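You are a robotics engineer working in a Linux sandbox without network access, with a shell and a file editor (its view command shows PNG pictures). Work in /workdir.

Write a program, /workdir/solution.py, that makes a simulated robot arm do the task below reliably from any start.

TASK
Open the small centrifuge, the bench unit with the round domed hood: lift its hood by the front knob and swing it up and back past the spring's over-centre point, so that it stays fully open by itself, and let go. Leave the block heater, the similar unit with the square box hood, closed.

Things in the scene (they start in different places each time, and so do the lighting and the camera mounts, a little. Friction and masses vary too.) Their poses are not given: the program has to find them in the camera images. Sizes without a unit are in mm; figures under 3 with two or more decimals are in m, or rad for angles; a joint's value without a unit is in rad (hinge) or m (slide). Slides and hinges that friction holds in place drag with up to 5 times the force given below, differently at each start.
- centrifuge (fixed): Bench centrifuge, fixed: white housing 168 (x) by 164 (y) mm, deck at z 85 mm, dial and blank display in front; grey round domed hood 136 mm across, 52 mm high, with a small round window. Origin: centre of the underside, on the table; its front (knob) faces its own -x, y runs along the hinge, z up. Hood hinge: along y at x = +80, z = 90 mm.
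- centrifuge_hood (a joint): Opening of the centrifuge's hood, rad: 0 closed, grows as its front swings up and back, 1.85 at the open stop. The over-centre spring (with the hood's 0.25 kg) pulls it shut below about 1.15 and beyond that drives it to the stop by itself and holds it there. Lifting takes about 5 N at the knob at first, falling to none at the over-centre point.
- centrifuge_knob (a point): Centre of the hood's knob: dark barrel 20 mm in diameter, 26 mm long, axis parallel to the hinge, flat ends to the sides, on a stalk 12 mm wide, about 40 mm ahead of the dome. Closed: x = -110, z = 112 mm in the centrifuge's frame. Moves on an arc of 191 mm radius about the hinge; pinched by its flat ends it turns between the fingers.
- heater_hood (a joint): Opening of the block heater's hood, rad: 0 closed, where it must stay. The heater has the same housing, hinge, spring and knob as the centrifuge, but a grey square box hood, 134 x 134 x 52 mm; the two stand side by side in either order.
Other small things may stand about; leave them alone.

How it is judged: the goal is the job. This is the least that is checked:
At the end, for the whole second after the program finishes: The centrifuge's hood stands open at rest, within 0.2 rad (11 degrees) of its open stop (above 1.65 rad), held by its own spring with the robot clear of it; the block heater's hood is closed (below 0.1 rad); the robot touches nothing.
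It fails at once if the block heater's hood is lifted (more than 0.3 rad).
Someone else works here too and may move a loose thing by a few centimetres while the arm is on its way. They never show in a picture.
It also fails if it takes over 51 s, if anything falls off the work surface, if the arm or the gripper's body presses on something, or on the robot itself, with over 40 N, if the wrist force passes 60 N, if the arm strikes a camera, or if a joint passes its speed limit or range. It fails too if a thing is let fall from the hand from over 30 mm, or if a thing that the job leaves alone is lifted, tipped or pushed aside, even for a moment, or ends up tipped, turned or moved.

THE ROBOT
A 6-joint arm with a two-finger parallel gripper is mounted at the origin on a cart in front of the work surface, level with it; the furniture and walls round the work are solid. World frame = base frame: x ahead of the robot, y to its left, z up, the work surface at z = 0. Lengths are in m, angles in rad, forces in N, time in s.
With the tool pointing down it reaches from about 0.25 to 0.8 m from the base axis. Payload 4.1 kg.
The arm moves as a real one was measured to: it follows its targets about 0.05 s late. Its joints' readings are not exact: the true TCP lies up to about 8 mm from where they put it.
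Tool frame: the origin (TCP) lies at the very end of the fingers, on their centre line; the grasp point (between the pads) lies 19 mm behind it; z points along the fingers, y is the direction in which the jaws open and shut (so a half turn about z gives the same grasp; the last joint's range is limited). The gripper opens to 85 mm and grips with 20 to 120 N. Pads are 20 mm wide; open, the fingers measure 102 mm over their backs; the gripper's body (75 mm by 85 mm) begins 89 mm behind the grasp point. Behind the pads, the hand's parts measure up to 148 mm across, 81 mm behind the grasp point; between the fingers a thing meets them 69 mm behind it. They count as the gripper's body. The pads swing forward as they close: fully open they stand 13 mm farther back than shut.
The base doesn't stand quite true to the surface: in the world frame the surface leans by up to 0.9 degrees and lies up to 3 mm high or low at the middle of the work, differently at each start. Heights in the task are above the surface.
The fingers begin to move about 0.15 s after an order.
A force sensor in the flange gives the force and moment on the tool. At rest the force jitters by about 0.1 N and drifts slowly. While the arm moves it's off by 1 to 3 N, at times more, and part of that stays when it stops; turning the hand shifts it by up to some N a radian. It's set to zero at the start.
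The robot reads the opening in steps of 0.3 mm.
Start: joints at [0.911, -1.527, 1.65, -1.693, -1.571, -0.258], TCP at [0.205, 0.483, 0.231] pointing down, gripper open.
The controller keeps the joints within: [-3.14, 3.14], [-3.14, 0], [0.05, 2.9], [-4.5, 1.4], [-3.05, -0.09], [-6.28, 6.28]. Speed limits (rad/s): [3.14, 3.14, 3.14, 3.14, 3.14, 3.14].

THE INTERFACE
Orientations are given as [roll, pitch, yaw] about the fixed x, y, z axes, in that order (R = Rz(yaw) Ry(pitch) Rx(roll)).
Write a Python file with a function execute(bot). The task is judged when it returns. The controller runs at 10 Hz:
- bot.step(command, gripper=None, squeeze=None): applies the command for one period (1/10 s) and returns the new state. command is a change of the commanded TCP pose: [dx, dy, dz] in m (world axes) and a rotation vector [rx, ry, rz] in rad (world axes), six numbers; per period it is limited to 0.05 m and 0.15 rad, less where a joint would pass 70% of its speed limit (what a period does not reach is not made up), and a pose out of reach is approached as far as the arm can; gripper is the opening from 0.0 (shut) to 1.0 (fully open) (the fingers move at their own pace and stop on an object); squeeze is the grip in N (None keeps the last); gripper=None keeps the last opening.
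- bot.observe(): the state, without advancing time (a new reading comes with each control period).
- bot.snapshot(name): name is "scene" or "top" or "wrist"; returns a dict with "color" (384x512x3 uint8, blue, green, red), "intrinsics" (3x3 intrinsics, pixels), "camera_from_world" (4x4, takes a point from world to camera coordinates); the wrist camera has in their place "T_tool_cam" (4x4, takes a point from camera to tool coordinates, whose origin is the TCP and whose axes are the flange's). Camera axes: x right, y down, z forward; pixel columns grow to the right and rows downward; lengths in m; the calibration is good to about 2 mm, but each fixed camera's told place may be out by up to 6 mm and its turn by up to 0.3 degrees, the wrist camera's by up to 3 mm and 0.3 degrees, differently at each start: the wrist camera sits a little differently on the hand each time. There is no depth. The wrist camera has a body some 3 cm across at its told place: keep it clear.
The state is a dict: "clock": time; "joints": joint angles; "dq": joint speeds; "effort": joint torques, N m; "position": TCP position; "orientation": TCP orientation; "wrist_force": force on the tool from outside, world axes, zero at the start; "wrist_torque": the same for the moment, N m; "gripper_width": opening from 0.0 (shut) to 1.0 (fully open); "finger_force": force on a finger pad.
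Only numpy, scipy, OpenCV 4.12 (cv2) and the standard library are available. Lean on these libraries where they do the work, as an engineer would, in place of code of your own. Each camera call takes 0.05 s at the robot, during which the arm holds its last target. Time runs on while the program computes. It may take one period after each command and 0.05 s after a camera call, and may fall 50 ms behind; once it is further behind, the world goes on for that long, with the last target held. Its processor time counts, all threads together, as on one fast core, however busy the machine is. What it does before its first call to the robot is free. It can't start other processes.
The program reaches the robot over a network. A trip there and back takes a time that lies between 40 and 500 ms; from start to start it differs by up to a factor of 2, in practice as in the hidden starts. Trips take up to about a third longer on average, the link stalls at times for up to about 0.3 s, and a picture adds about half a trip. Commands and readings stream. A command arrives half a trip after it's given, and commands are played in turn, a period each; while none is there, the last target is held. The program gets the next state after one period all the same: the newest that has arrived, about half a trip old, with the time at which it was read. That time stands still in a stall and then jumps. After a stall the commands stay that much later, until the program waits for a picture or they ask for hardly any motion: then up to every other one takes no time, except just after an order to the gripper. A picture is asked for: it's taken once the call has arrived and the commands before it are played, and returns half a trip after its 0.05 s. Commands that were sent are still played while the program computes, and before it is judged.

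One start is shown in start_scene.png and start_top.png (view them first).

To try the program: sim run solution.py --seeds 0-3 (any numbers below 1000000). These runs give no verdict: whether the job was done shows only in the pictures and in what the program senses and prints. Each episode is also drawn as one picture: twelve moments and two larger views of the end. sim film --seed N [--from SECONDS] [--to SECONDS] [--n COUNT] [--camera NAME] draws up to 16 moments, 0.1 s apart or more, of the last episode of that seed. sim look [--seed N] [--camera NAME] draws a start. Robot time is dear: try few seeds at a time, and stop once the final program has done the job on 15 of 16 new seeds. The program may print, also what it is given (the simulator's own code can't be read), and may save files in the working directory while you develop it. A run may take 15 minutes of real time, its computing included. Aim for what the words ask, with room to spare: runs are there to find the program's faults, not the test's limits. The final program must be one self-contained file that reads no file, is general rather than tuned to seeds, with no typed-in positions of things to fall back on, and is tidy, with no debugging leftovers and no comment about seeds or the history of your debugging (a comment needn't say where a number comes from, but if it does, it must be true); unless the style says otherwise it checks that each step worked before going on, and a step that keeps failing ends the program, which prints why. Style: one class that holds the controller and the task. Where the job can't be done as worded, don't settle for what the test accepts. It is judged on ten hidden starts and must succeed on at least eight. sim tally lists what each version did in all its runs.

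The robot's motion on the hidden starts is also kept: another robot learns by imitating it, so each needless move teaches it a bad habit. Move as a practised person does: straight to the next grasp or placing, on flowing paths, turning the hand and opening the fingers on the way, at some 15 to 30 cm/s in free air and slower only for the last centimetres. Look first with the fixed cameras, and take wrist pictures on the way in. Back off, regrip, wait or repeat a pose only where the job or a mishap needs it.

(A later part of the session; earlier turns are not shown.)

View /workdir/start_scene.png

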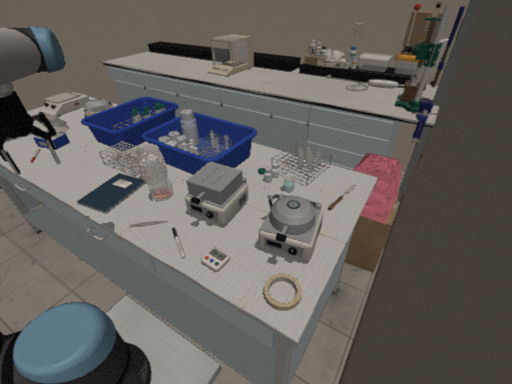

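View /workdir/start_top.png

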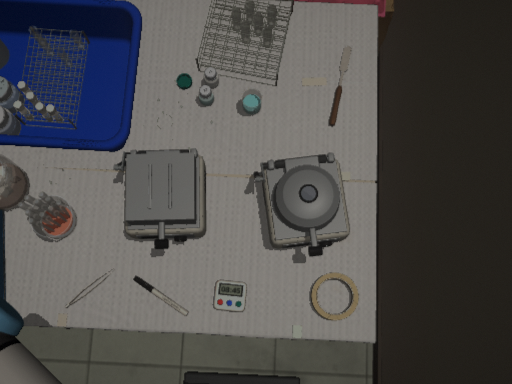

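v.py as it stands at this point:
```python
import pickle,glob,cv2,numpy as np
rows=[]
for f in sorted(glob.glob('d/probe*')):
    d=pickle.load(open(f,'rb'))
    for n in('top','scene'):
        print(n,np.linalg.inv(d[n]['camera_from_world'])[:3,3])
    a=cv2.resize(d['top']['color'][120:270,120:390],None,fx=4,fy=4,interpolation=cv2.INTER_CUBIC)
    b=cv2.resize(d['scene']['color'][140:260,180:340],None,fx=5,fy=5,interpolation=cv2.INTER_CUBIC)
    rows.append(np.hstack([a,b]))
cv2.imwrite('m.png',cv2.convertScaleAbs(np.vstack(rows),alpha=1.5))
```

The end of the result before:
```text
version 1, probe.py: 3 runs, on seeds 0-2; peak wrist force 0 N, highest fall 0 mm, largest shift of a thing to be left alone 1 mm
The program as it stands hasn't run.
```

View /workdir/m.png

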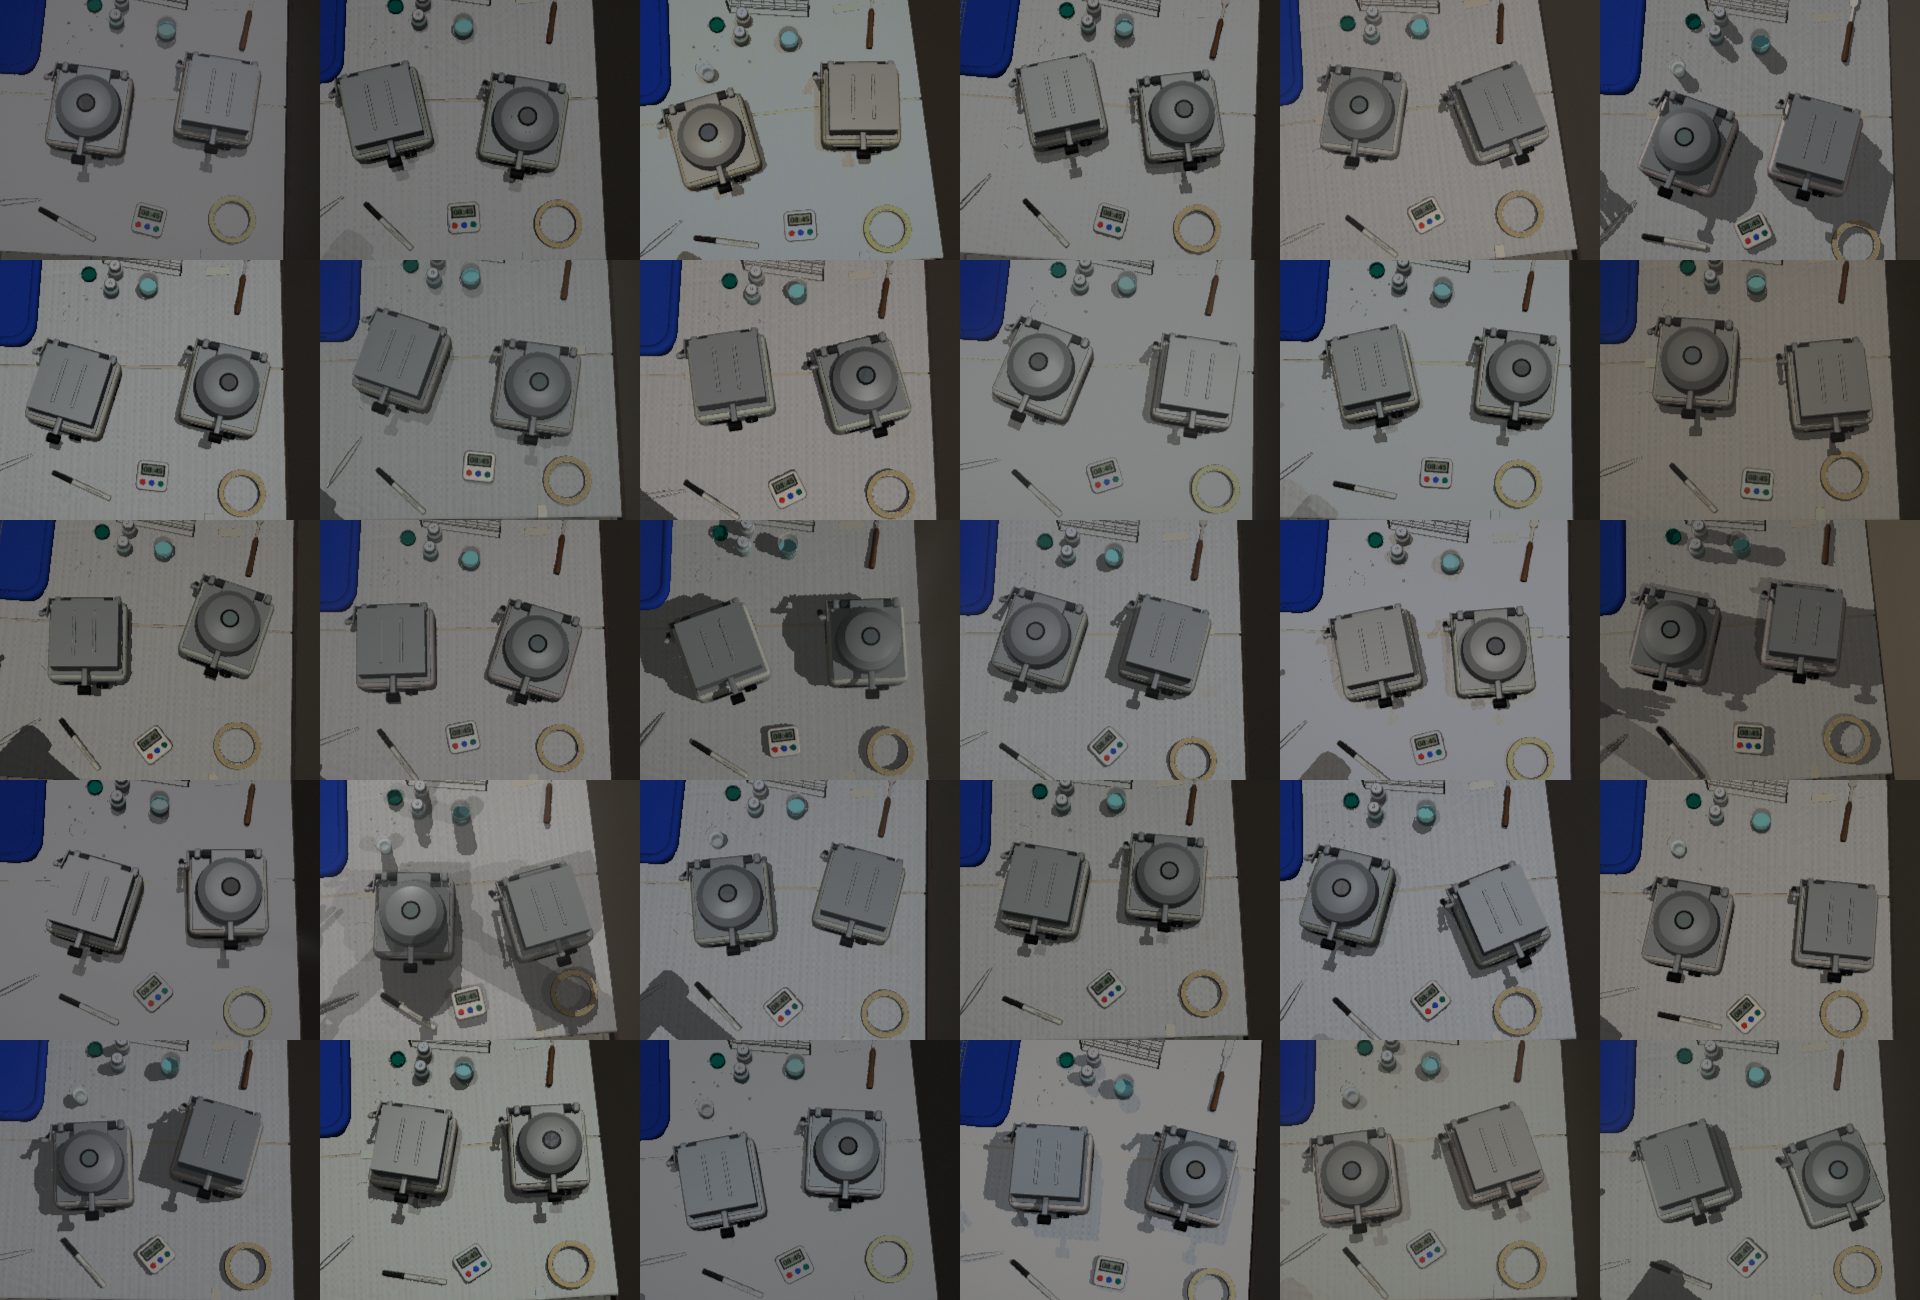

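```bash
cd /workdir; cat > coarse.py <<'E'
import numpy as np, cv2
from scipy import ndimage
def project(K,T,P):
    c=P@T[:3,:3].T+T[:3,3]; return c[...,:2]/c[...,2:]*K[0,0]+K[:2,2]
def logimg(c): return np.log(cv2.cvtColor(c,cv2.COLOR_BGR2GRAY).astype(np.float32)+8)
def sample(img,uv): return ndimage.map_coordinates(img,[uv[...,1],uv[...,0]],order=1,mode='nearest')
def coarse(shot):
    K,T=shot['intrinsics'],shot['camera_from_world']; img=logimg(shot['color'])
    c=0.0015; x0,y0=0.25,-0.45
    H=K@np.column_stack([T[:3,0]*c,T[:3,1]*c,(T@[x0,y0,0.142,1])[:3]])
    plan=cv2.warpPerspective(img,H,(400,600),flags=cv2.INTER_LINEAR|cv2.WARP_INVERSE_MAP,borderMode=cv2.BORDER_REPLICATE)
    r=np.hypot(*np.mgrid[-17:18,-17:18])*c
    t=(-np.exp(-((r-0.0168)/0.002)**2)-0.3*(r<0.0168)).astype(np.float32)
    sc=cv2.matchTemplate(plan,t,cv2.TM_CCOEFF_NORMED)
    out=[]
    yaws=np.radians(np.arange(-70,70.1,1))
    gx,gy=np.meshgrid(np.linspace(-.006,.006,4),np.linspace(-.01,.01,6))
    inner=np.c_[gx.ravel(),gy.ravel()]
    outer=np.array([(a,s*.018) for a in(-.006,0,.006) for s in(-1,1)]+[(-.016,b) for b in(-.008,0,.008)]+[(a,0) for a in (.018,.024,.03)])
    for _ in range(4):
        _,s,_,(i,j)=cv2.minMaxLoc(sc); cv2.circle(sc,(i,j),15,-1,-1)
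        p=np.array([x0+(i+17)*c,y0+(j+17)*c])
        def tone(q):
            z=((q[:,0]-.11)+1j*q[:,1])[None]*np.exp(1j*yaws)[:,None]
            return sample(img,project(K,T,np.stack([z.real+p[0],z.imag+p[1],z.real*0+.112],-1))).mean(1)
        k=tone(outer)-tone(inner)
        out.append((s,k.max(),p,yaws[k.argmax()]))
    return out
if __name__=='__main__':
    import pickle,glob,time
    d=pickle.load(open(sorted(glob.glob('d/probe*'))[1],'rb'))['top']
    for s in range(40):
        d['color']=cv2.imread(f'looks/top_{s}.png'); t=time.process_time(); o=coarse(d)
        print(s,'%.3f'%(time.process_time()-t),' | '.join('%.2f %.2f (%.3f %.3f) %3.0f'%(a,b,*p,np.degrees(y)) for a,b,p,y in o[:3]))
E
python3 coarse.py
```

```text
0 0.035 0.93 2.03 (0.586 0.132) -20 | 0.56 0.54 (0.785 0.135)  -5 | 0.51 0.91 (0.748 0.085)  10
1 0.032 0.91 2.07 (0.586 -0.117)  19 | 0.62 0.09 (0.809 0.167) -70 | 0.51 0.22 (0.772 0.120)   0
2 0.010 0.93 2.04 (0.570 0.146) -15 | 0.64 0.32 (0.794 0.149)  -5 | 0.61 0.30 (0.751 -0.002)  51
3 0.009 0.95 1.69 (0.557 -0.131)   3 | 0.55 0.08 (0.796 0.147) -70 | 0.52 0.01 (0.767 -0.002)  -1
4 0.009 0.95 2.07 (0.588 0.170) -13 | 0.57 0.52 (0.760 0.173) -28 | 0.49 0.80 (0.738 0.037) -38
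5 0.009 0.96 1.69 (0.547 -0.124)  -7 | 0.54 0.38 (0.776 0.158) -69 | 0.48 0.42 (0.746 0.108)  11
6 0.010 0.92 1.28 (0.607 0.153)  -8 | 0.60 0.01 (0.809 0.141) -43 | 0.46 0.28 (0.734 -0.005) -55
7 0.009 0.95 1.51 (0.579 -0.084) -11 | 0.64 0.31 (0.806 0.179)   1 | 0.48 0.46 (0.753 0.040)  30
8 0.010 0.93 1.88 (0.547 0.186)  17 | 0.55 0.40 (0.766 0.176) -68 | 0.54 0.70 (0.664 0.186) -70
9 0.009 0.95 1.63 (0.592 -0.117)   7 | 0.57 0.36 (0.797 0.115)  67 | 0.53 0.45 (0.738 -0.002)  39
10 0.009 0.93 1.30 (0.603 0.165)  -8 | 0.52 0.23 (0.744 0.144) -52 | 0.52 0.32 (0.769 0.195) -70
11 0.011 0.92 1.97 (0.538 0.155) -20 | 0.58 0.39 (0.721 0.005)  33 | 0.54 0.30 (0.772 0.138) -11
12 0.010 0.93 1.67 (0.567 -0.124) -14 | 0.52 0.13 (0.788 0.153) -70 | 0.45 0.02 (0.756 0.031)  11
13 0.010 0.93 1.08 (0.567 -0.106) -10 | 0.61 0.23 (0.809 0.149) -35 | 0.43 0.30 (0.775 0.026) -39
14 0.010 0.96 1.79 (0.580 -0.120)  15 | 0.53 0.21 (0.775 0.150)  25 | 0.50 0.17 (0.744 0.102)  12
15 0.010 0.92 1.17 (0.609 0.168) -21 | 0.61 0.46 (0.799 0.132) -23 | 0.50 0.60 (0.762 0.088) -53
16 0.010 0.93 1.58 (0.595 -0.152)  -8 | 0.58 0.24 (0.797 0.137)   9 | 0.44 0.39 (0.736 0.008)  58
17 0.010 0.91 1.10 (0.621 0.140)  -4 | 0.64 0.80 (0.805 0.153) -14 | 0.52 0.22 (0.750 0.012) -24
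18 0.010 0.92 1.74 (0.613 -0.129) -21 | 0.53 0.10 (0.793 0.126) -70 | 0.45 0.15 (0.750 -0.002)  62
19 0.010 0.96 1.25 (0.564 -0.103) -18 | 0.54 0.15 (0.781 0.155) -70 | 0.45 0.40 (0.730 0.027)  43
20 0.010 0.94 1.03 (0.579 -0.129)   2 | 0.56 0.03 (0.772 0.078)  24 | 0.52 0.07 (0.793 0.171) -70
21 0.009 0.96 1.09 (0.591 0.173) -17 | 0.61 0.58 (0.773 0.159) -18 | 0.50 0.30 (0.738 0.115) -56
22 0.008 0.93 1.95 (0.559 -0.099)   5 | 0.55 0.14 (0.776 0.140) -69 | 0.46 0.47 (0.721 -0.014)  -3
23 0.009 0.94 1.99 (0.594 0.182) -12 | 0.58 0.11 (0.740 -0.024)  59 | 0.55 0.48 (0.785 0.177) -17
24 0.009 0.93 1.55 (0.597 -0.131)   0 | 0.65 0.15 (0.805 0.140) -70 | 0.46 0.21 (0.491 -0.128)  20
25 0.009 0.93 0.95 (0.551 0.141)  -1 | 0.64 0.09 (0.742 0.043)   1 | 0.57 0.44 (0.680 0.033)  58
26 0.009 0.95 1.40 (0.586 0.149)   6 | 0.55 0.34 (0.694 0.170) -70 | 0.54 0.13 (0.791 0.144) -17
27 0.009 0.96 1.55 (0.629 -0.089)  -6 | 0.56 0.38 (0.794 0.171)  -9 | 0.49 0.27 (0.760 0.124)  23
28 0.009 0.95 1.85 (0.597 0.199) -14 | 0.61 0.66 (0.775 0.186) -20 | 0.50 0.57 (0.738 0.138) -58
29 0.009 0.94 1.96 (0.532 0.155) -10 | 0.52 0.27 (0.775 0.143) -16 | 0.52 0.01 (0.724 0.006)  -9
30 0.009 0.97 1.33 (0.576 0.146)   2 | 0.65 0.31 (0.751 0.020)  38 | 0.58 0.51 (0.799 0.140) -27
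31 0.009 0.93 1.39 (0.610 -0.132)   3 | 0.60 0.39 (0.778 0.174) -25 | 0.49 0.41 (0.732 0.046) -10
32 0.009 0.94 1.81 (0.598 -0.086)  -3 | 0.57 0.36 (0.775 0.176) -68 | 0.55 0.63 (0.673 0.192) -68
33 0.009 0.96 1.92 (0.551 -0.138) -16 | 0.58 0.19 (0.776 0.117)  57 | 0.54 0.40 (0.712 0.000)  46
34 0.009 0.96 1.11 (0.551 0.179)   7 | 0.63 0.28 (0.803 0.159) -16 | 0.59 0.38 (0.694 0.183) -42
35 0.009 0.92 1.19 (0.551 -0.143)  21 | 0.59 0.05 (0.785 0.159) -70 | 0.51 0.34 (0.793 0.100)  61
36 0.009 0.95 1.41 (0.553 0.140)  -7 | 0.57 0.41 (0.781 0.128) -16 | 0.54 0.25 (0.674 0.153)   1
37 0.008 0.96 1.99 (0.559 -0.129)   8 | 0.55 0.50 (0.779 0.144) -17 | 0.43 0.01 (0.740 0.005) -10
38 0.009 0.96 1.40 (0.583 0.138)  -1 | 0.61 0.33 (0.790 0.118) -17 | 0.56 0.32 (0.686 0.149)   5
39 0.009 0.93 1.88 (0.592 -0.120) -12 | 0.56 0.01 (0.811 0.121) -42 | 0.50 0.12 (0.539 0.361) -18
```

```bash
cd /workdir; { sed '/^if __name__/,$d' coarse.py; cat <<'E'
import pickle,time
from scipy.spatial.transform import Rotation as Rot
def execute(bot):
    s=bot.observe(); P=s['position'].copy(); R=Rot.from_euler('xyz',s['orientation'])
    top=bot.snapshot('top'); _,_,p,yaw=coarse(top)[0]; print(p,yaw)
    U=Rot.from_euler('z',yaw); O=np.r_[p,0]
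    out={'top':top,'p':p,'yaw':yaw,'w':[]}
    def go(p1,tilt,T,g=None):
        nonlocal P,R
        p1=O+U.apply(p1); R1=U*Rot.from_euler('y',-np.radians(tilt))*Rot.from_euler('x',np.pi)
        dp=p1-P; dr=(R1*R.inv()).as_rotvec(); n=int(T*10); u=np.linspace(0,1,n+1); u=3*u*u-2*u**3
        for k in np.diff(u): bot.step(np.r_[dp*k,dr*k],g)
        P,R=p1,R1
        w=bot.snapshot('wrist'); s=bot.observe()
        print(s['clock'],(s['position']-P)*1000,(Rot.from_euler('xyz',s['orientation'])*R.inv()).as_rotvec(),s['joints'].round(2),s['wrist_force'].round(1),s['gripper_width'])
        for _ in range(4): s=bot.step(np.zeros(6))
        w2=bot.snapshot('wrist'); s=bot.observe()
        print('  ',s['clock'],(s['position']-P)*1000,s['wrist_force'].round(1))
        out['w'].append((w2,s,w,P,R.as_matrix()))
    go([-.125,0,.20],25,2.5,.7)
    go([-.115,0,.16],25,.8)
    go([-.03,0.04,.21],15,1)
    go([-.05,-0.06,.21],15,1)
    go([-.18,0,.16],45,1.5)
    pickle.dump(out,open('d/views_%d.pkl'%int(abs(p[0]*1e5)),'wb'))
E
} > probe2.py; sim run probe2.py --seeds 2-3
python3 -c "
import cv2,numpy as np,pickle,glob
R=[]
for f in sorted(glob.glob('d/views*')):
    d=pickle.load(open(f,'rb')); I=[w[0]['color'] for w in d['w']]+[d['w'][0][2]['color']]
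    R+=[np.hstack(I[:3]),np.hstack(I[3:])]
cv2.imwrite('m.png',np.vstack(R))"
```

View /workdir/m.png

```text
seed 2: ran (12.28 s)
  peaks (forces smoothed over 0.04 s; joint_speed as a share of its limit): {'wrist_N': 3.22, 'joint_speed': 0.25}
  printed:
    [0.556 0.135] -0.2792526803190927
    2.925 [ 0.0178919  -0.05755967 -0.0334178 ] [-3.29052870e-05  8.52501139e-05 -1.06464720e-04] [ 0.22 -1.84  2.18 -2.3  -1.77  0.46] [-3.6 -0.5 -0.6] 0.7008196721311475
       3.5 [ 0.00542132 -0.00353127  0.00620041] [-3.3 -0.9 -0.5]
    4.4917 [-0.04610521 -0.03598398 -0.11142357] [-7.63820828e-05  2.86705107e-04 -6.14443604e-05] [ 0.2  -1.78  2.25 -2.43 -1.77  0.44] [-2.3 -0.4  0.8] 0.7008196721311475
       5.0833 [ 0.00855741 -0.00376746  0.0118724 ] [-2.3 -0.9  0.7]
    6.275 [ 0.17092507 -0.05543658  0.03885753] [-8.46893287e-06 -2.18480841e-04 -1.41158177e-04] [ 0.15 -1.54  1.81 -2.08 -1.68  0.41] [-2.6 -1.6 -0.4] 0.7008196721311475
       6.85 [ 0.00995056 -0.00026289  0.00734723] [-2.7 -2.  -0.2]
    8.025 [-0.00297491 -0.08379938  0.06036897] [-3.64527584e-05 -1.29105952e-04 -2.82797314e-04] [-0.05 -1.73  1.99 -2.08 -1.63  0.22] [-2.5 -1.4  0.3] 0.7008196721311475
       8.6167 [ 0.00493784 -0.00514529  0.00490562] [-2.7 -1.4  0. ]
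    10.3667 [-0.11829651  0.11515715 -0.12025257] [-8.14430636e-05  3.29363344e-04  4.32673403e-04] [ 0.49 -1.84  2.54 -2.89 -2.09  0.6 ] [-3.  -1.4 -0.4] 0.7008196721311475
       10.9417 [0.00603211 0.00336896 0.00999176] [-3.  -1.5 -0.6]
seed 3: ran (12.12 s)
  peaks (forces smoothed over 0.04 s; joint_speed as a share of its limit): {'wrist_N': 2.21, 'joint_speed': 0.51}
  printed:
    [ 0.535  -0.1425] 0.06981317007977318
    2.8083 [-0.02610252 -0.09471978 -0.08643985] [ 0.00017518  0.00018588 -0.00018486] [-0.95 -2.02  2.25 -2.04 -1.2  -0.97] [ 0.5 -2.   0.1] 0.7008196721311475
       3.3833 [0.00826274 0.00033184 0.00719983] [ 0.2 -2.1  0.4]
    4.3667 [-0.02679396  0.06607238 -0.05905985] [1.88608363e-04 1.20076842e-04 3.46362351e-05] [-0.92 -1.95  2.33 -2.19 -1.21 -0.94] [-0.2 -2.2  0.6] 0.7008196721311475
       4.95 [ 0.00964591 -0.00796622  0.01165884] [-0.8 -2.1  1. ]
    6.1333 [0.13952066 0.06961813 0.06525769] [-5.75247775e-05 -1.93425167e-04  3.03193583e-04] [-0.57 -1.72  1.97 -2.03 -1.42 -0.62] [ 0.2 -1.6  0. ] 0.7008196721311475
       6.7 [ 0.00647051 -0.00142708  0.00104088] [ 0.1 -1.8  0.4]
    7.9417 [-0.01618722 -0.14169148 -0.03268143] [-6.41643141e-06  4.30000356e-05 -3.02803887e-04] [-0.77 -1.66  1.91 -1.99 -1.38 -0.82] [ 0.2 -2.1 -0. ] 0.7008196721311475
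       8.5167 [ 0.00738779 -0.0004727  -0.00131508] [ 0.6 -1.7 -0.1]
    10.2083 [-0.08747409 -0.20310529 -0.00439765] [-0.00017149  0.00012727 -0.00072482] [-1.55 -2.4   2.57 -1.7  -0.79 -1.64] [ 0.2 -2.4  0.9] 0.7008196721311475
       10.775 [ 0.00671866 -0.00370454  0.00424533] [-0.1 -2.4  0.7]
seed 2 drawn, picture: /workdir/pics/film_5_2.png
seed 3 drawn, picture: /workdir/pics/film_5_3.png
2 run
```

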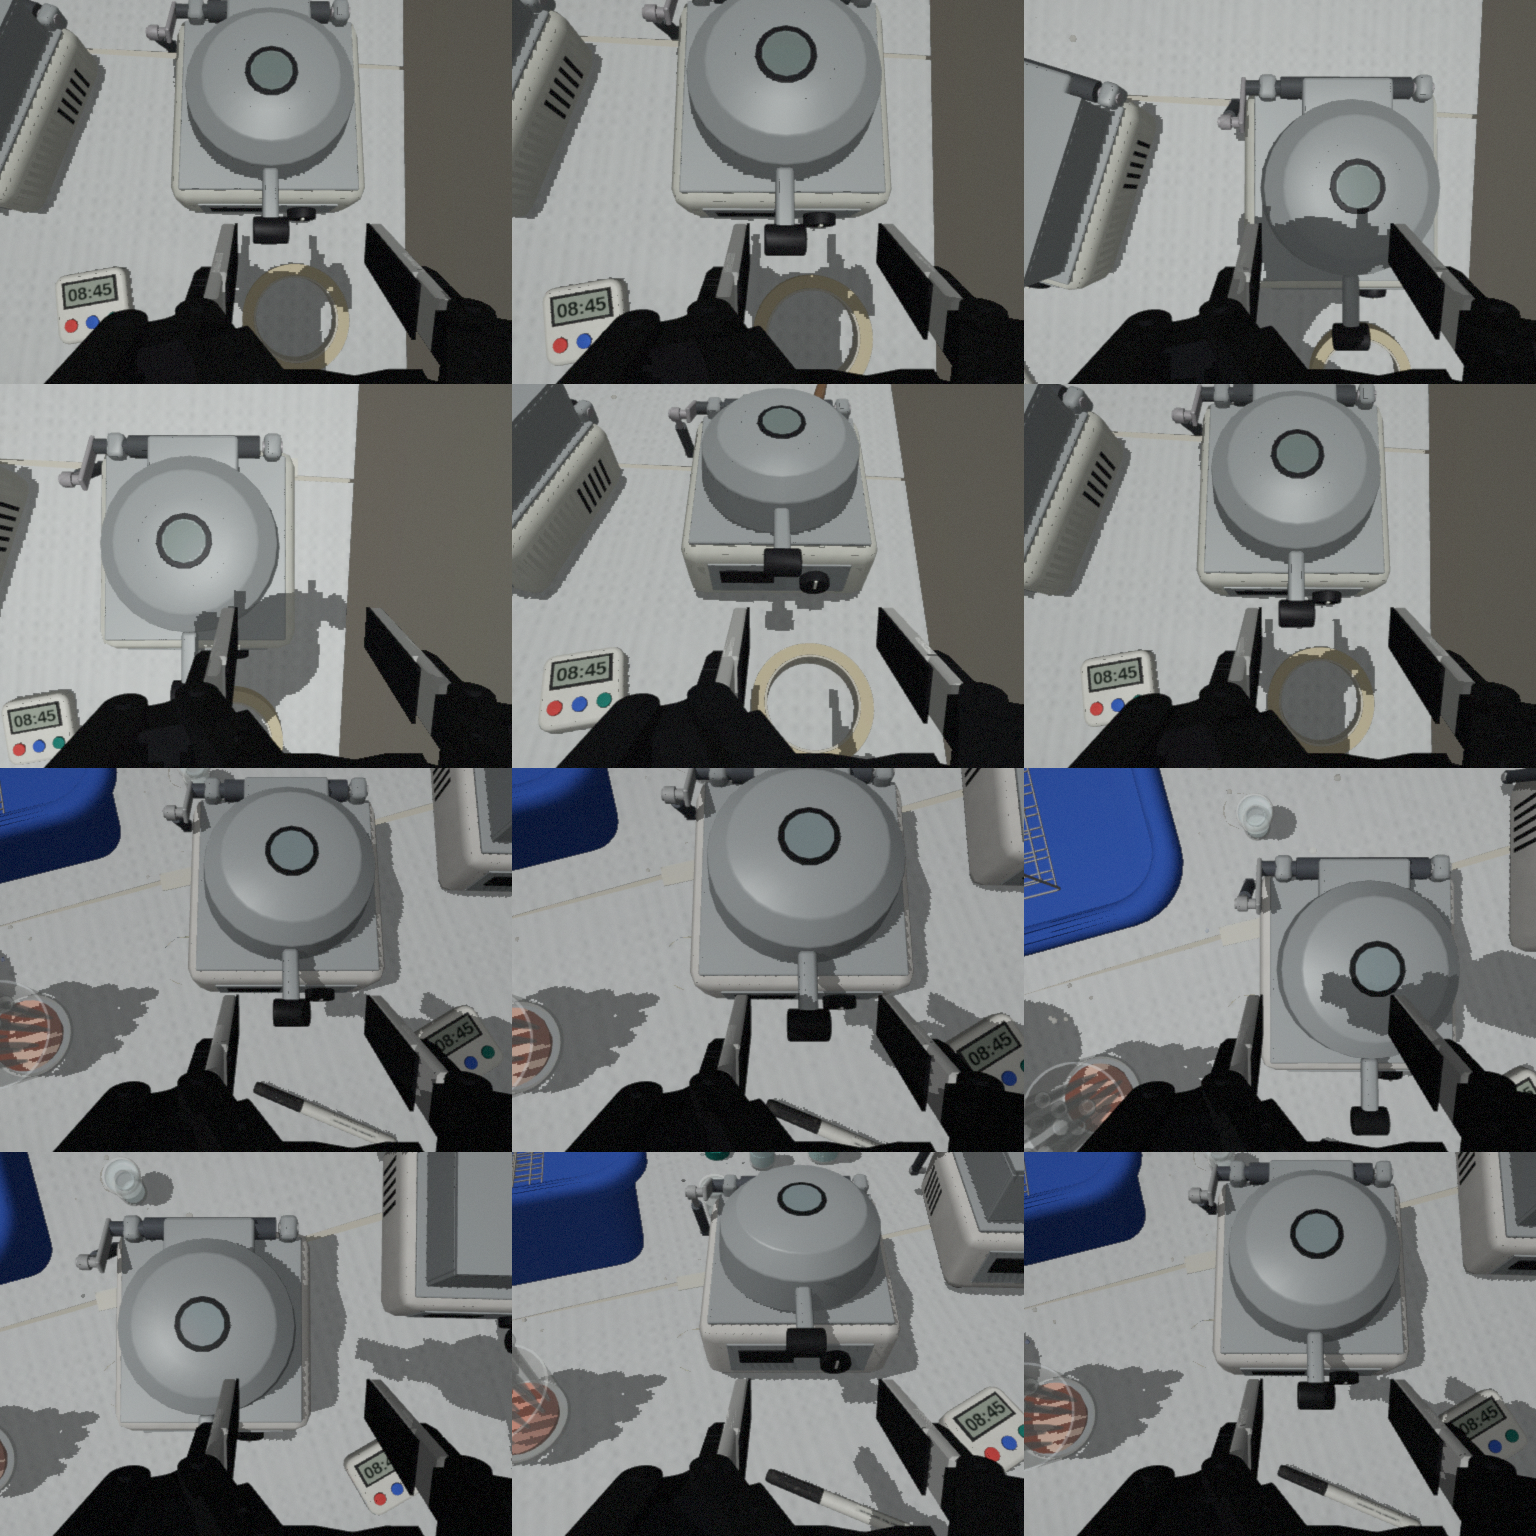

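```bash
cd /workdir; cat > fit.py <<'E'
import numpy as np, cv2, pickle, glob
from coarse import *
from scipy.spatial.transform import Rotation as Rot
from scipy.optimize import least_squares
def camT(w,s):
    T=np.eye(4); T[:3,:3]=Rot.from_euler('xyz',s['orientation']).as_matrix(); T[:3,3]=s['position']
    return np.linalg.inv(T@w['T_tool_cam'])
def model(eye,g):
    # returns points, a point just on the bright side, group
    ro,ri,zr,xr,kr,kl=g
    a=np.linspace(0,2*np.pi,40,endpoint=False); u=np.c_[np.cos(a),np.sin(a),0*a]; c=np.array([xr,0,zr])
    P=[c+ro*u,c+ri*u]; N=[u,-u]; G=[0]*40+[1]*40
    k=np.array([-.11,0,.112]); v=eye-k; mid=np.arctan2(v[2],v[0]); half=np.arccos(kr/np.hypot(v[0],v[2]))
    for ang,ys in((mid+half,np.linspace(-.01,.01,14)),(mid-half,[-.0105,-.0095,-.0085,.0085,.0095,.0105])):
        n=np.array([np.cos(ang),0,np.sin(ang)])
        for y in ys: P.append([k+kr*n+[0,y,0]]); N.append([n]); G.append(2)
    for sg in(-1,1):
        b=mid+np.linspace(-.8,.8,10)+(np.pi if sg*v[1]>kl else 0)
        P.append(k+np.c_[kr*np.cos(b),sg*kl+0*b,kr*np.sin(b)]); N.append(np.tile([0,sg,0],(10,1))); G+=[3]*10
    return np.vstack(P),np.vstack(N),np.array(G)
def w(q,P): return Rot.from_euler('z',q[3]).apply(P)+q[:3]
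def edges(img,K,T,q,g,rng):
    eye=Rot.from_euler('z',-q[3]).apply(np.linalg.inv(T)[:3,3]-q[:3])
    P,N,G=model(eye,g); uv=project(K,T,w(q,P)); n=project(K,T,w(q,P+1e-3*N))-uv; n/=np.linalg.norm(n,axis=1)[:,None]
    t=np.arange(-rng,rng+.01,.25); pr=sample(img,uv[:,None]+t[None,:,None]*n[:,None])
    d=ndimage.gaussian_filter1d(pr,3,axis=1,order=1,mode='nearest'); i=d.argmax(1).clip(1,len(t)-2); r=np.arange(len(i))
    a,b,c=d[r,i-1],d[r,i],d[r,i+1]; off=t[i]+.25*np.clip(.5*(a-c)/(a-2*b+c-1e-9),-1,1)
    return eye,uv+off[:,None]*n,n,G
if __name__=='__main__':
  tiles=[]
  for f in sorted(glob.glob('d/views*')):
    d=pickle.load(open(f,'rb')); V=[(cv2.cvtColor(x[0]['color'],6).astype(np.float32),x[0]['intrinsics'],camT(x[0],x[1])) for x in d['w']]
    g=np.array([.018,.0145,.142,0,.01,.013]); q0=np.r_[d['p'],0,d['yaw']]
    qs=[]
    for vi,(img,K,T) in enumerate(V):
        q=q0.copy()
        for rng in(14,8,4,3):
            eye,e,n,G=edges(img,K,T,q,g,rng); P=model(eye,g)[0]
            m=G<2 if vi==3 else G>=0
            q=least_squares(lambda x:np.r_[((project(K,T,w(x,P))-e)*n).sum(1)[m],(x-q0)*[30,30,100,3]],q,loss='cauchy',f_scale=rng/6,x_scale=[.001,.001,.001,.01]).x
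        r=((project(K,T,w(q,P))-e)*n).sum(1)
        print(vi,((q-q0)*[1e3,1e3,1e3,57.3]).round(2),[round(np.median(r[G==k]),2) for k in range(4)],np.median(abs(r)).round(2)); qs.append(edges(img,K,T,q,g,3))
        if vi<2:
          for c in([0,0,.142],[-.11,0,.112]):
            c=project(K,T,w(q,np.array(c))).astype(int)-40
            t=cv2.resize(d['w'][vi][0]['color'][c[1]:c[1]+80,c[0]:c[0]+80],None,fx=5,fy=5,interpolation=0); t=cv2.convertScaleAbs(t,alpha=1.6)
            for p in project(K,T,w(q,P)): cv2.circle(t,tuple(((p-c+.5)*5).astype(int)),1,(0,0,255),-1)
            tiles.append(t)
    def res(x):
        out=[]
        for vi,((img,K,T),(eye,e,n,G)) in enumerate(zip(V,qs)):
            D=np.eye(4); D[:3,3]=x[10:13]; D[:3,:3]=Rot.from_rotvec(x[13:16]).as_matrix()
            r=((project(K,D@T,w(x[:4],model(eye,x[4:10])[0]))-e)*n).sum(1); out.append(r[G<2] if vi==3 else r)
        return np.r_[np.concatenate(out),x[10:13]/.002,x[13:]/.003]
    s=least_squares(res,np.r_[q0,g,np.zeros(6)],loss='soft_l1',f_scale=.5,x_scale=.001); print(((s.x-np.r_[q0,g*0,np.zeros(6)])*1000).round(2),np.median(abs(s.fun)))
  cv2.imwrite('m.png',np.vstack([np.hstack(tiles[:4]),np.hstack(tiles[4:])]))
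E
python3 fit.py
```

View /workdir/m.png

View /workdir/pics/film_5_3.png

```text
0 [-4.22 10.82 -5.63  7.77] [np.float64(-0.54), np.float64(0.1), np.float64(2.22), np.float64(0.7)] 0.42
1 [-1.76 -2.54  2.    0.94] [np.float64(0.06), np.float64(-0.2), np.float64(0.33), np.float64(0.15)] 1.33
2 [-3.23  9.09 -7.79 -0.43] [np.float64(-0.98), np.float64(0.3), np.float64(0.14), np.float64(0.55)] 0.48
3 [-4.5   8.32  2.18  2.95] [np.float64(-0.23), np.float64(-0.3), np.float64(0.06), np.float64(-0.65)] 0.47
4 [ 0.04  0.44 -7.71 -0.75] [np.float64(0.01), np.float64(0.62), np.float64(0.17), np.float64(1.03)] 1.22
[ -61.61  -73.04  -45.77  -25.36   18.03   14.34  130.91   -8.17    8.49
   10.73    0.24  -91.67  -68.27  -58.44 -234.27  -12.32] 2.4007120896580005
0 [-1.41 -3.98 -1.72 -0.41] [np.float64(0.34), np.float64(0.1), np.float64(0.36), np.float64(0.35)] 1.42
1 [-1.4   0.67  1.25  2.18] [np.float64(-0.1), np.float64(0.02), np.float64(0.71), np.float64(0.29)] 1.28
2 [-12.32  -4.53 -26.57  -0.09] [np.float64(-1.77), np.float64(0.79), np.float64(0.13), np.float64(0.41)] 1.17
3 [-7.02 -6.22 30.67  0.67] [np.float64(-0.11), np.float64(-0.4), np.float64(0.16), np.float64(-0.54)] 1.45
4 [-1.07 -0.61 10.29  1.4 ] [np.float64(0.09), np.float64(-0.0), np.float64(-0.19), np.float64(-0.26)] 1.35
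[ -3.57   3.57  18.97  36.23  18.2   14.84 152.93  -1.69   9.98  13.42
   0.     1.42  30.39   1.61  13.86  13.66] 2.19648789701637
```

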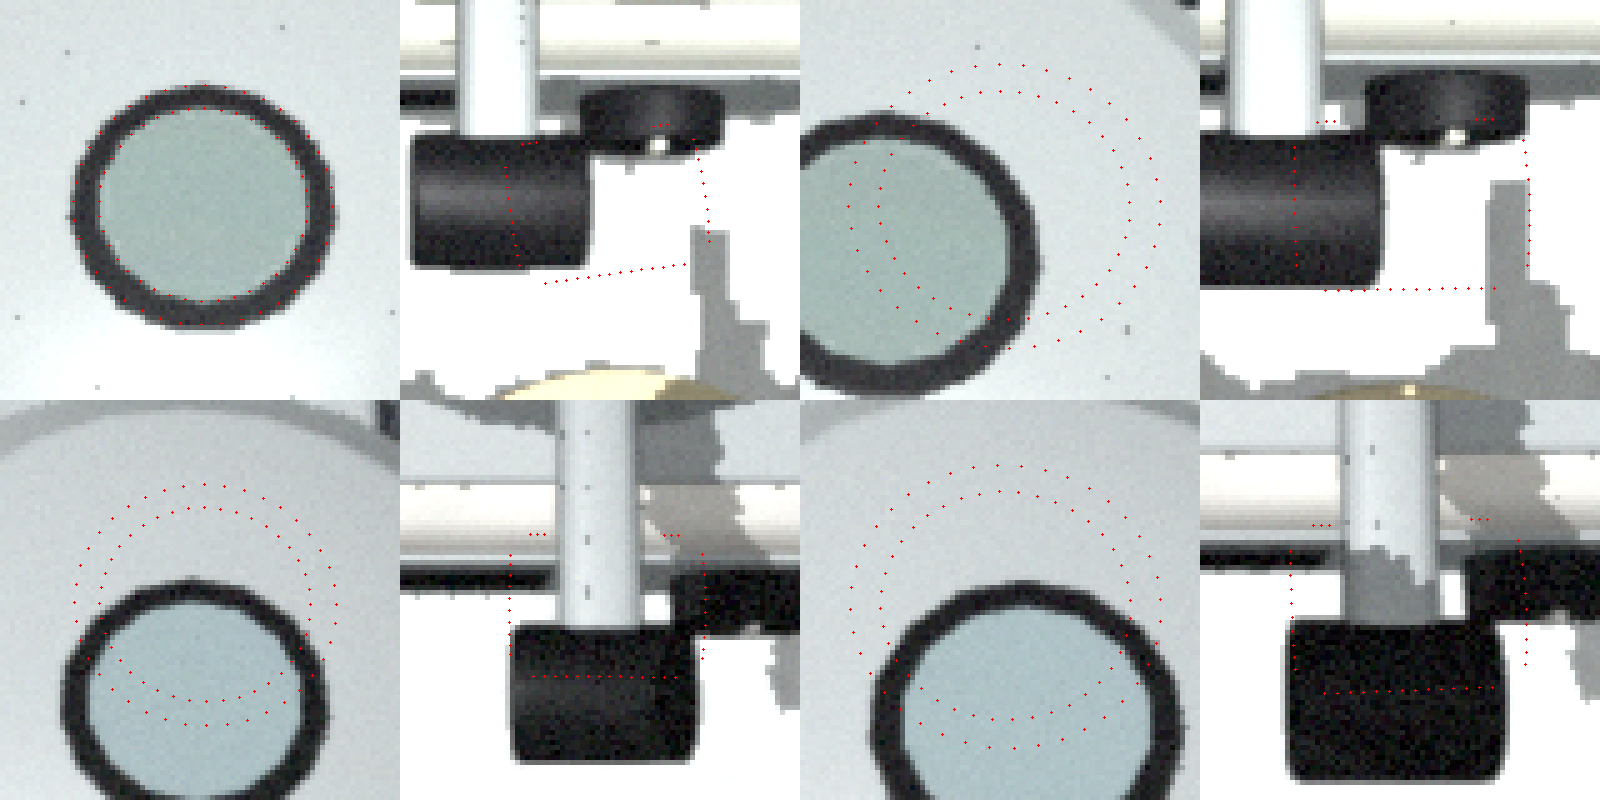

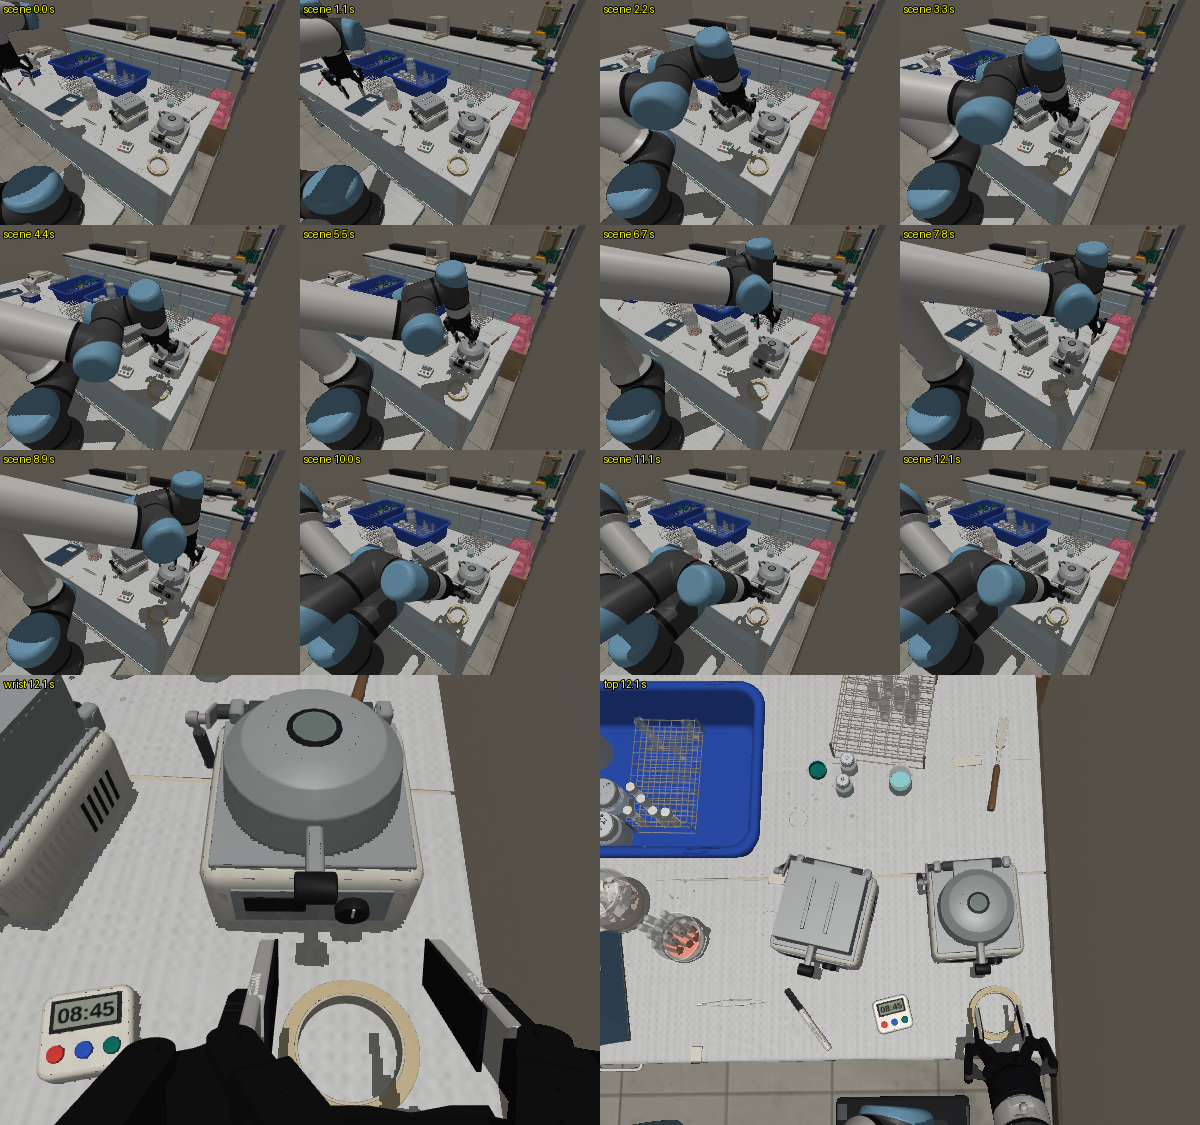

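```bash
cd /workdir; cat > v.py <<'E'
import pickle,glob,cv2,numpy as np
from coarse import project
d=pickle.load(open(sorted(glob.glob('d/probe*'))[1],'rb'))['scene']
im=cv2.convertScaleAbs(cv2.resize(d['color'],None,fx=3,fy=3,interpolation=cv2.INTER_CUBIC),alpha=1.4)
def line(a,b,c):
    p=(project(d['intrinsics'],d['camera_from_world'],np.array([a,b]))*3+1).astype(int); cv2.line(im,tuple(p[0]),tuple(p[1]),c,1)
for y in(-.3,-.35,-.4,-.45,-.5): line([.3,y,-.85],[2,y,-.85],(0,0,255))
line([.3,-.26,0],[1,-.26,0],(0,255,0)); line([.32,-.23,0],[.32,-.23,-.85],(0,255,0))
for x,y in((.2,.48),(.4,.15),(.3,.3)): line([x,y,0],[x,y,.2],(255,0,0))
cv2.imwrite('m.png',im)
E
python3 v.py
```

View /workdir/m.png

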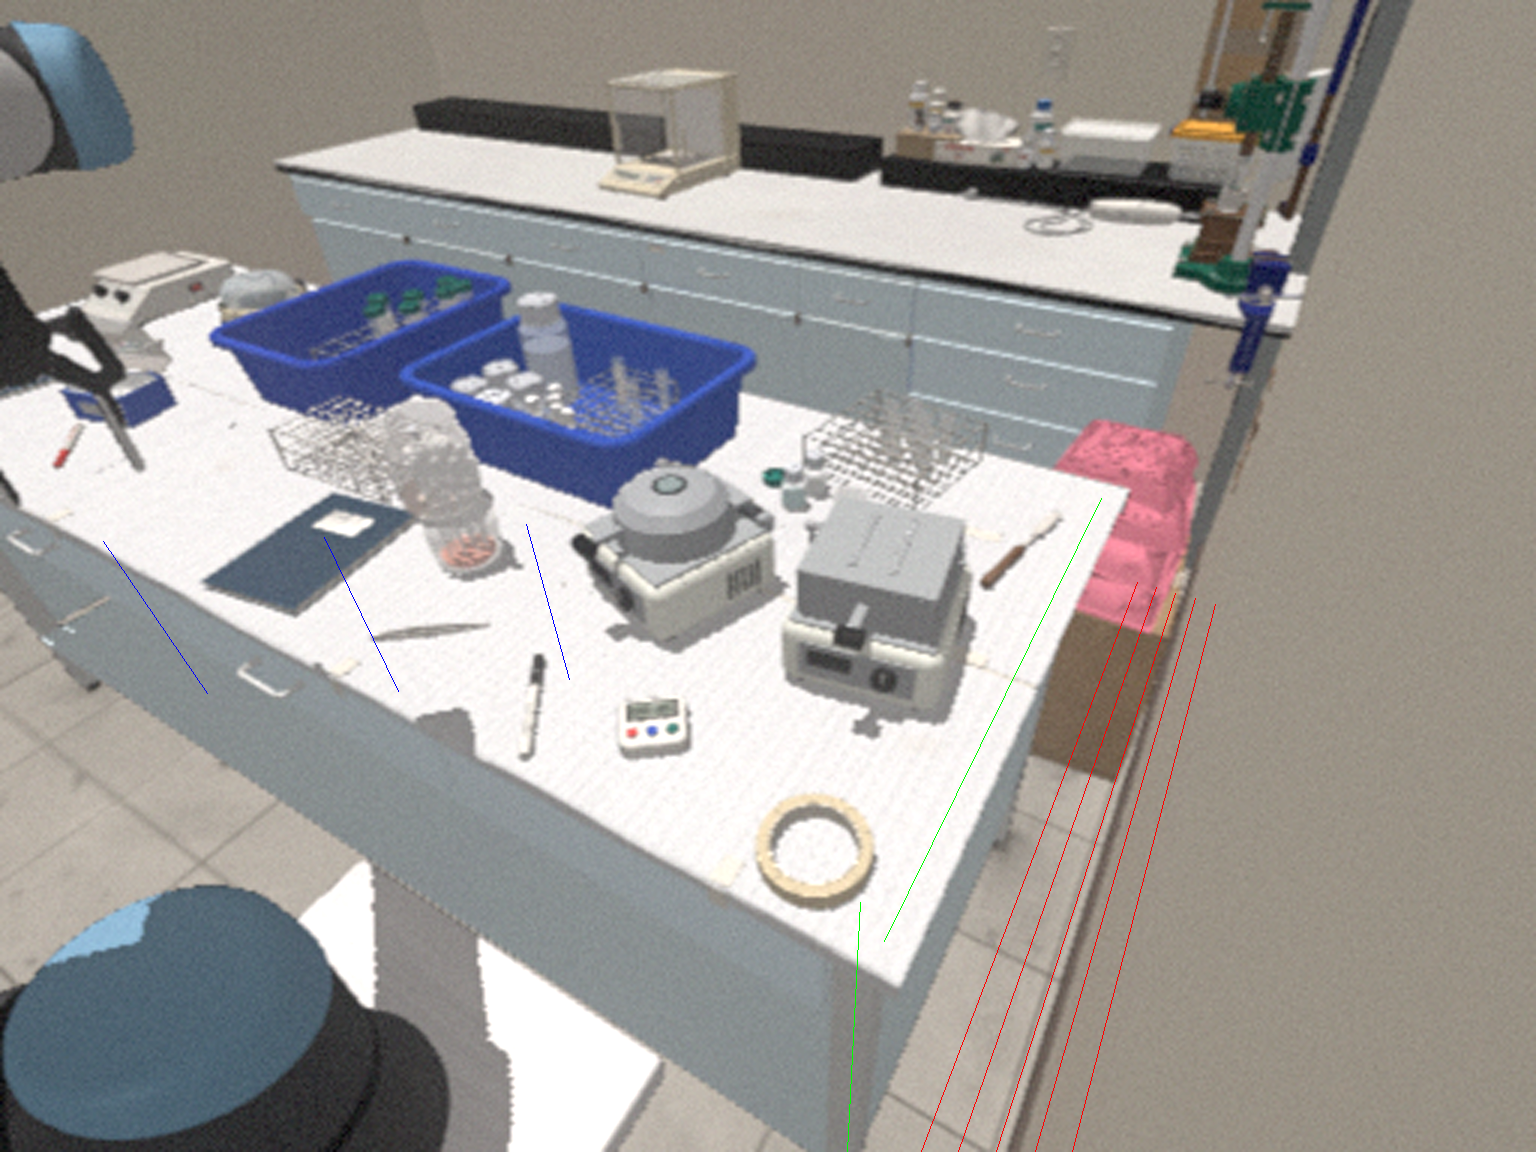

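```bash
cd /workdir; python3 - <<'E'
s=open('fit.py').read()
s=s.replace("""    qs=[]
""","""    qs=[]
    o=coarse(dict(color=d['w'][0][0]['color'],intrinsics=V[0][1],camera_from_world=V[0][2]))[0]; print(o,q0); q0=np.r_[o[2],0,o[3]]
""").replace("(14,8,4,3)","(8,6,4,3)").replace("round(np.median(r[G==k]),2)","round(float(np.median(r[G==k])),2)")
open('fit.py','w').write(s)
E
python3 fit.py
```

View /workdir/m.png

```text
(0.9444961547851562, np.float32(0.99940205), array([ 0.5275, -0.132 ]), np.float64(0.05235987755982989)) [ 0.535      -0.1425      0.          0.06981317]
0 [ 4.75  0.3  -8.19  0.84] [-0.84, 0.33, 0.11, 0.36] 0.35
1 [ 5.16  0.24 -8.44  0.84] [-0.79, 0.41, 0.24, 0.41] 0.41
2 [ 4.27 -1.41 -7.79  0.57] [-0.97, 0.3, 0.14, 0.55] 0.48
3 [ 3.07 -2.02  1.28  0.01] [-0.23, -0.31, -0.13, -0.1] 0.44
4 [ 6.63  1.15 -7.51  0.89] [-0.51, 0.43, 0.27, 0.43] 0.4
[ 1.4400e+00 -1.6700e+00 -5.9200e+00  5.6000e-01  1.8560e+01  1.4610e+01
  1.3943e+02 -1.1900e+00  9.6100e+00  1.2470e+01 -1.0000e-02 -3.7900e+00
 -2.1400e+00 -9.3000e-01 -2.8400e+00 -1.2020e+01] 0.3208513650187048
(0.8880975842475891, np.float32(1.8765581), array([0.541 , 0.1365]), np.float64(-0.2617993877991494)) [ 0.556       0.135       0.         -0.27925268]
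0 [ 2.4  -0.96 -6.27 -0.96] [-0.73, 0.31, 0.14, 0.56] 0.34
1 [ 2.4  -0.67 -5.93 -0.97] [-0.8, 0.32, 0.15, 0.74] 0.34
2 [ 2.39 -0.35 -2.17 -1.04] [-0.57, 0.21, 0.41, 1.15] 0.38
3 [ 0.93 -0.82  1.21  0.01] [-0.21, -0.29, -0.1, -0.81] 0.39
4 [ 4.79 -2.27 -8.12 -0.92] [-0.73, 0.4, -0.04, 0.2] 0.31
[ 1.4600e+00  1.2600e+00 -5.1600e+00 -1.8220e+01  1.8410e+01  1.4610e+01
  1.3869e+02 -1.1600e+00  9.7100e+00  1.2400e+01 -1.0000e-02 -2.2200e+00
 -4.1300e+00 -5.0000e-01  5.7900e+00 -7.1000e-01] 0.26599772083391193
```

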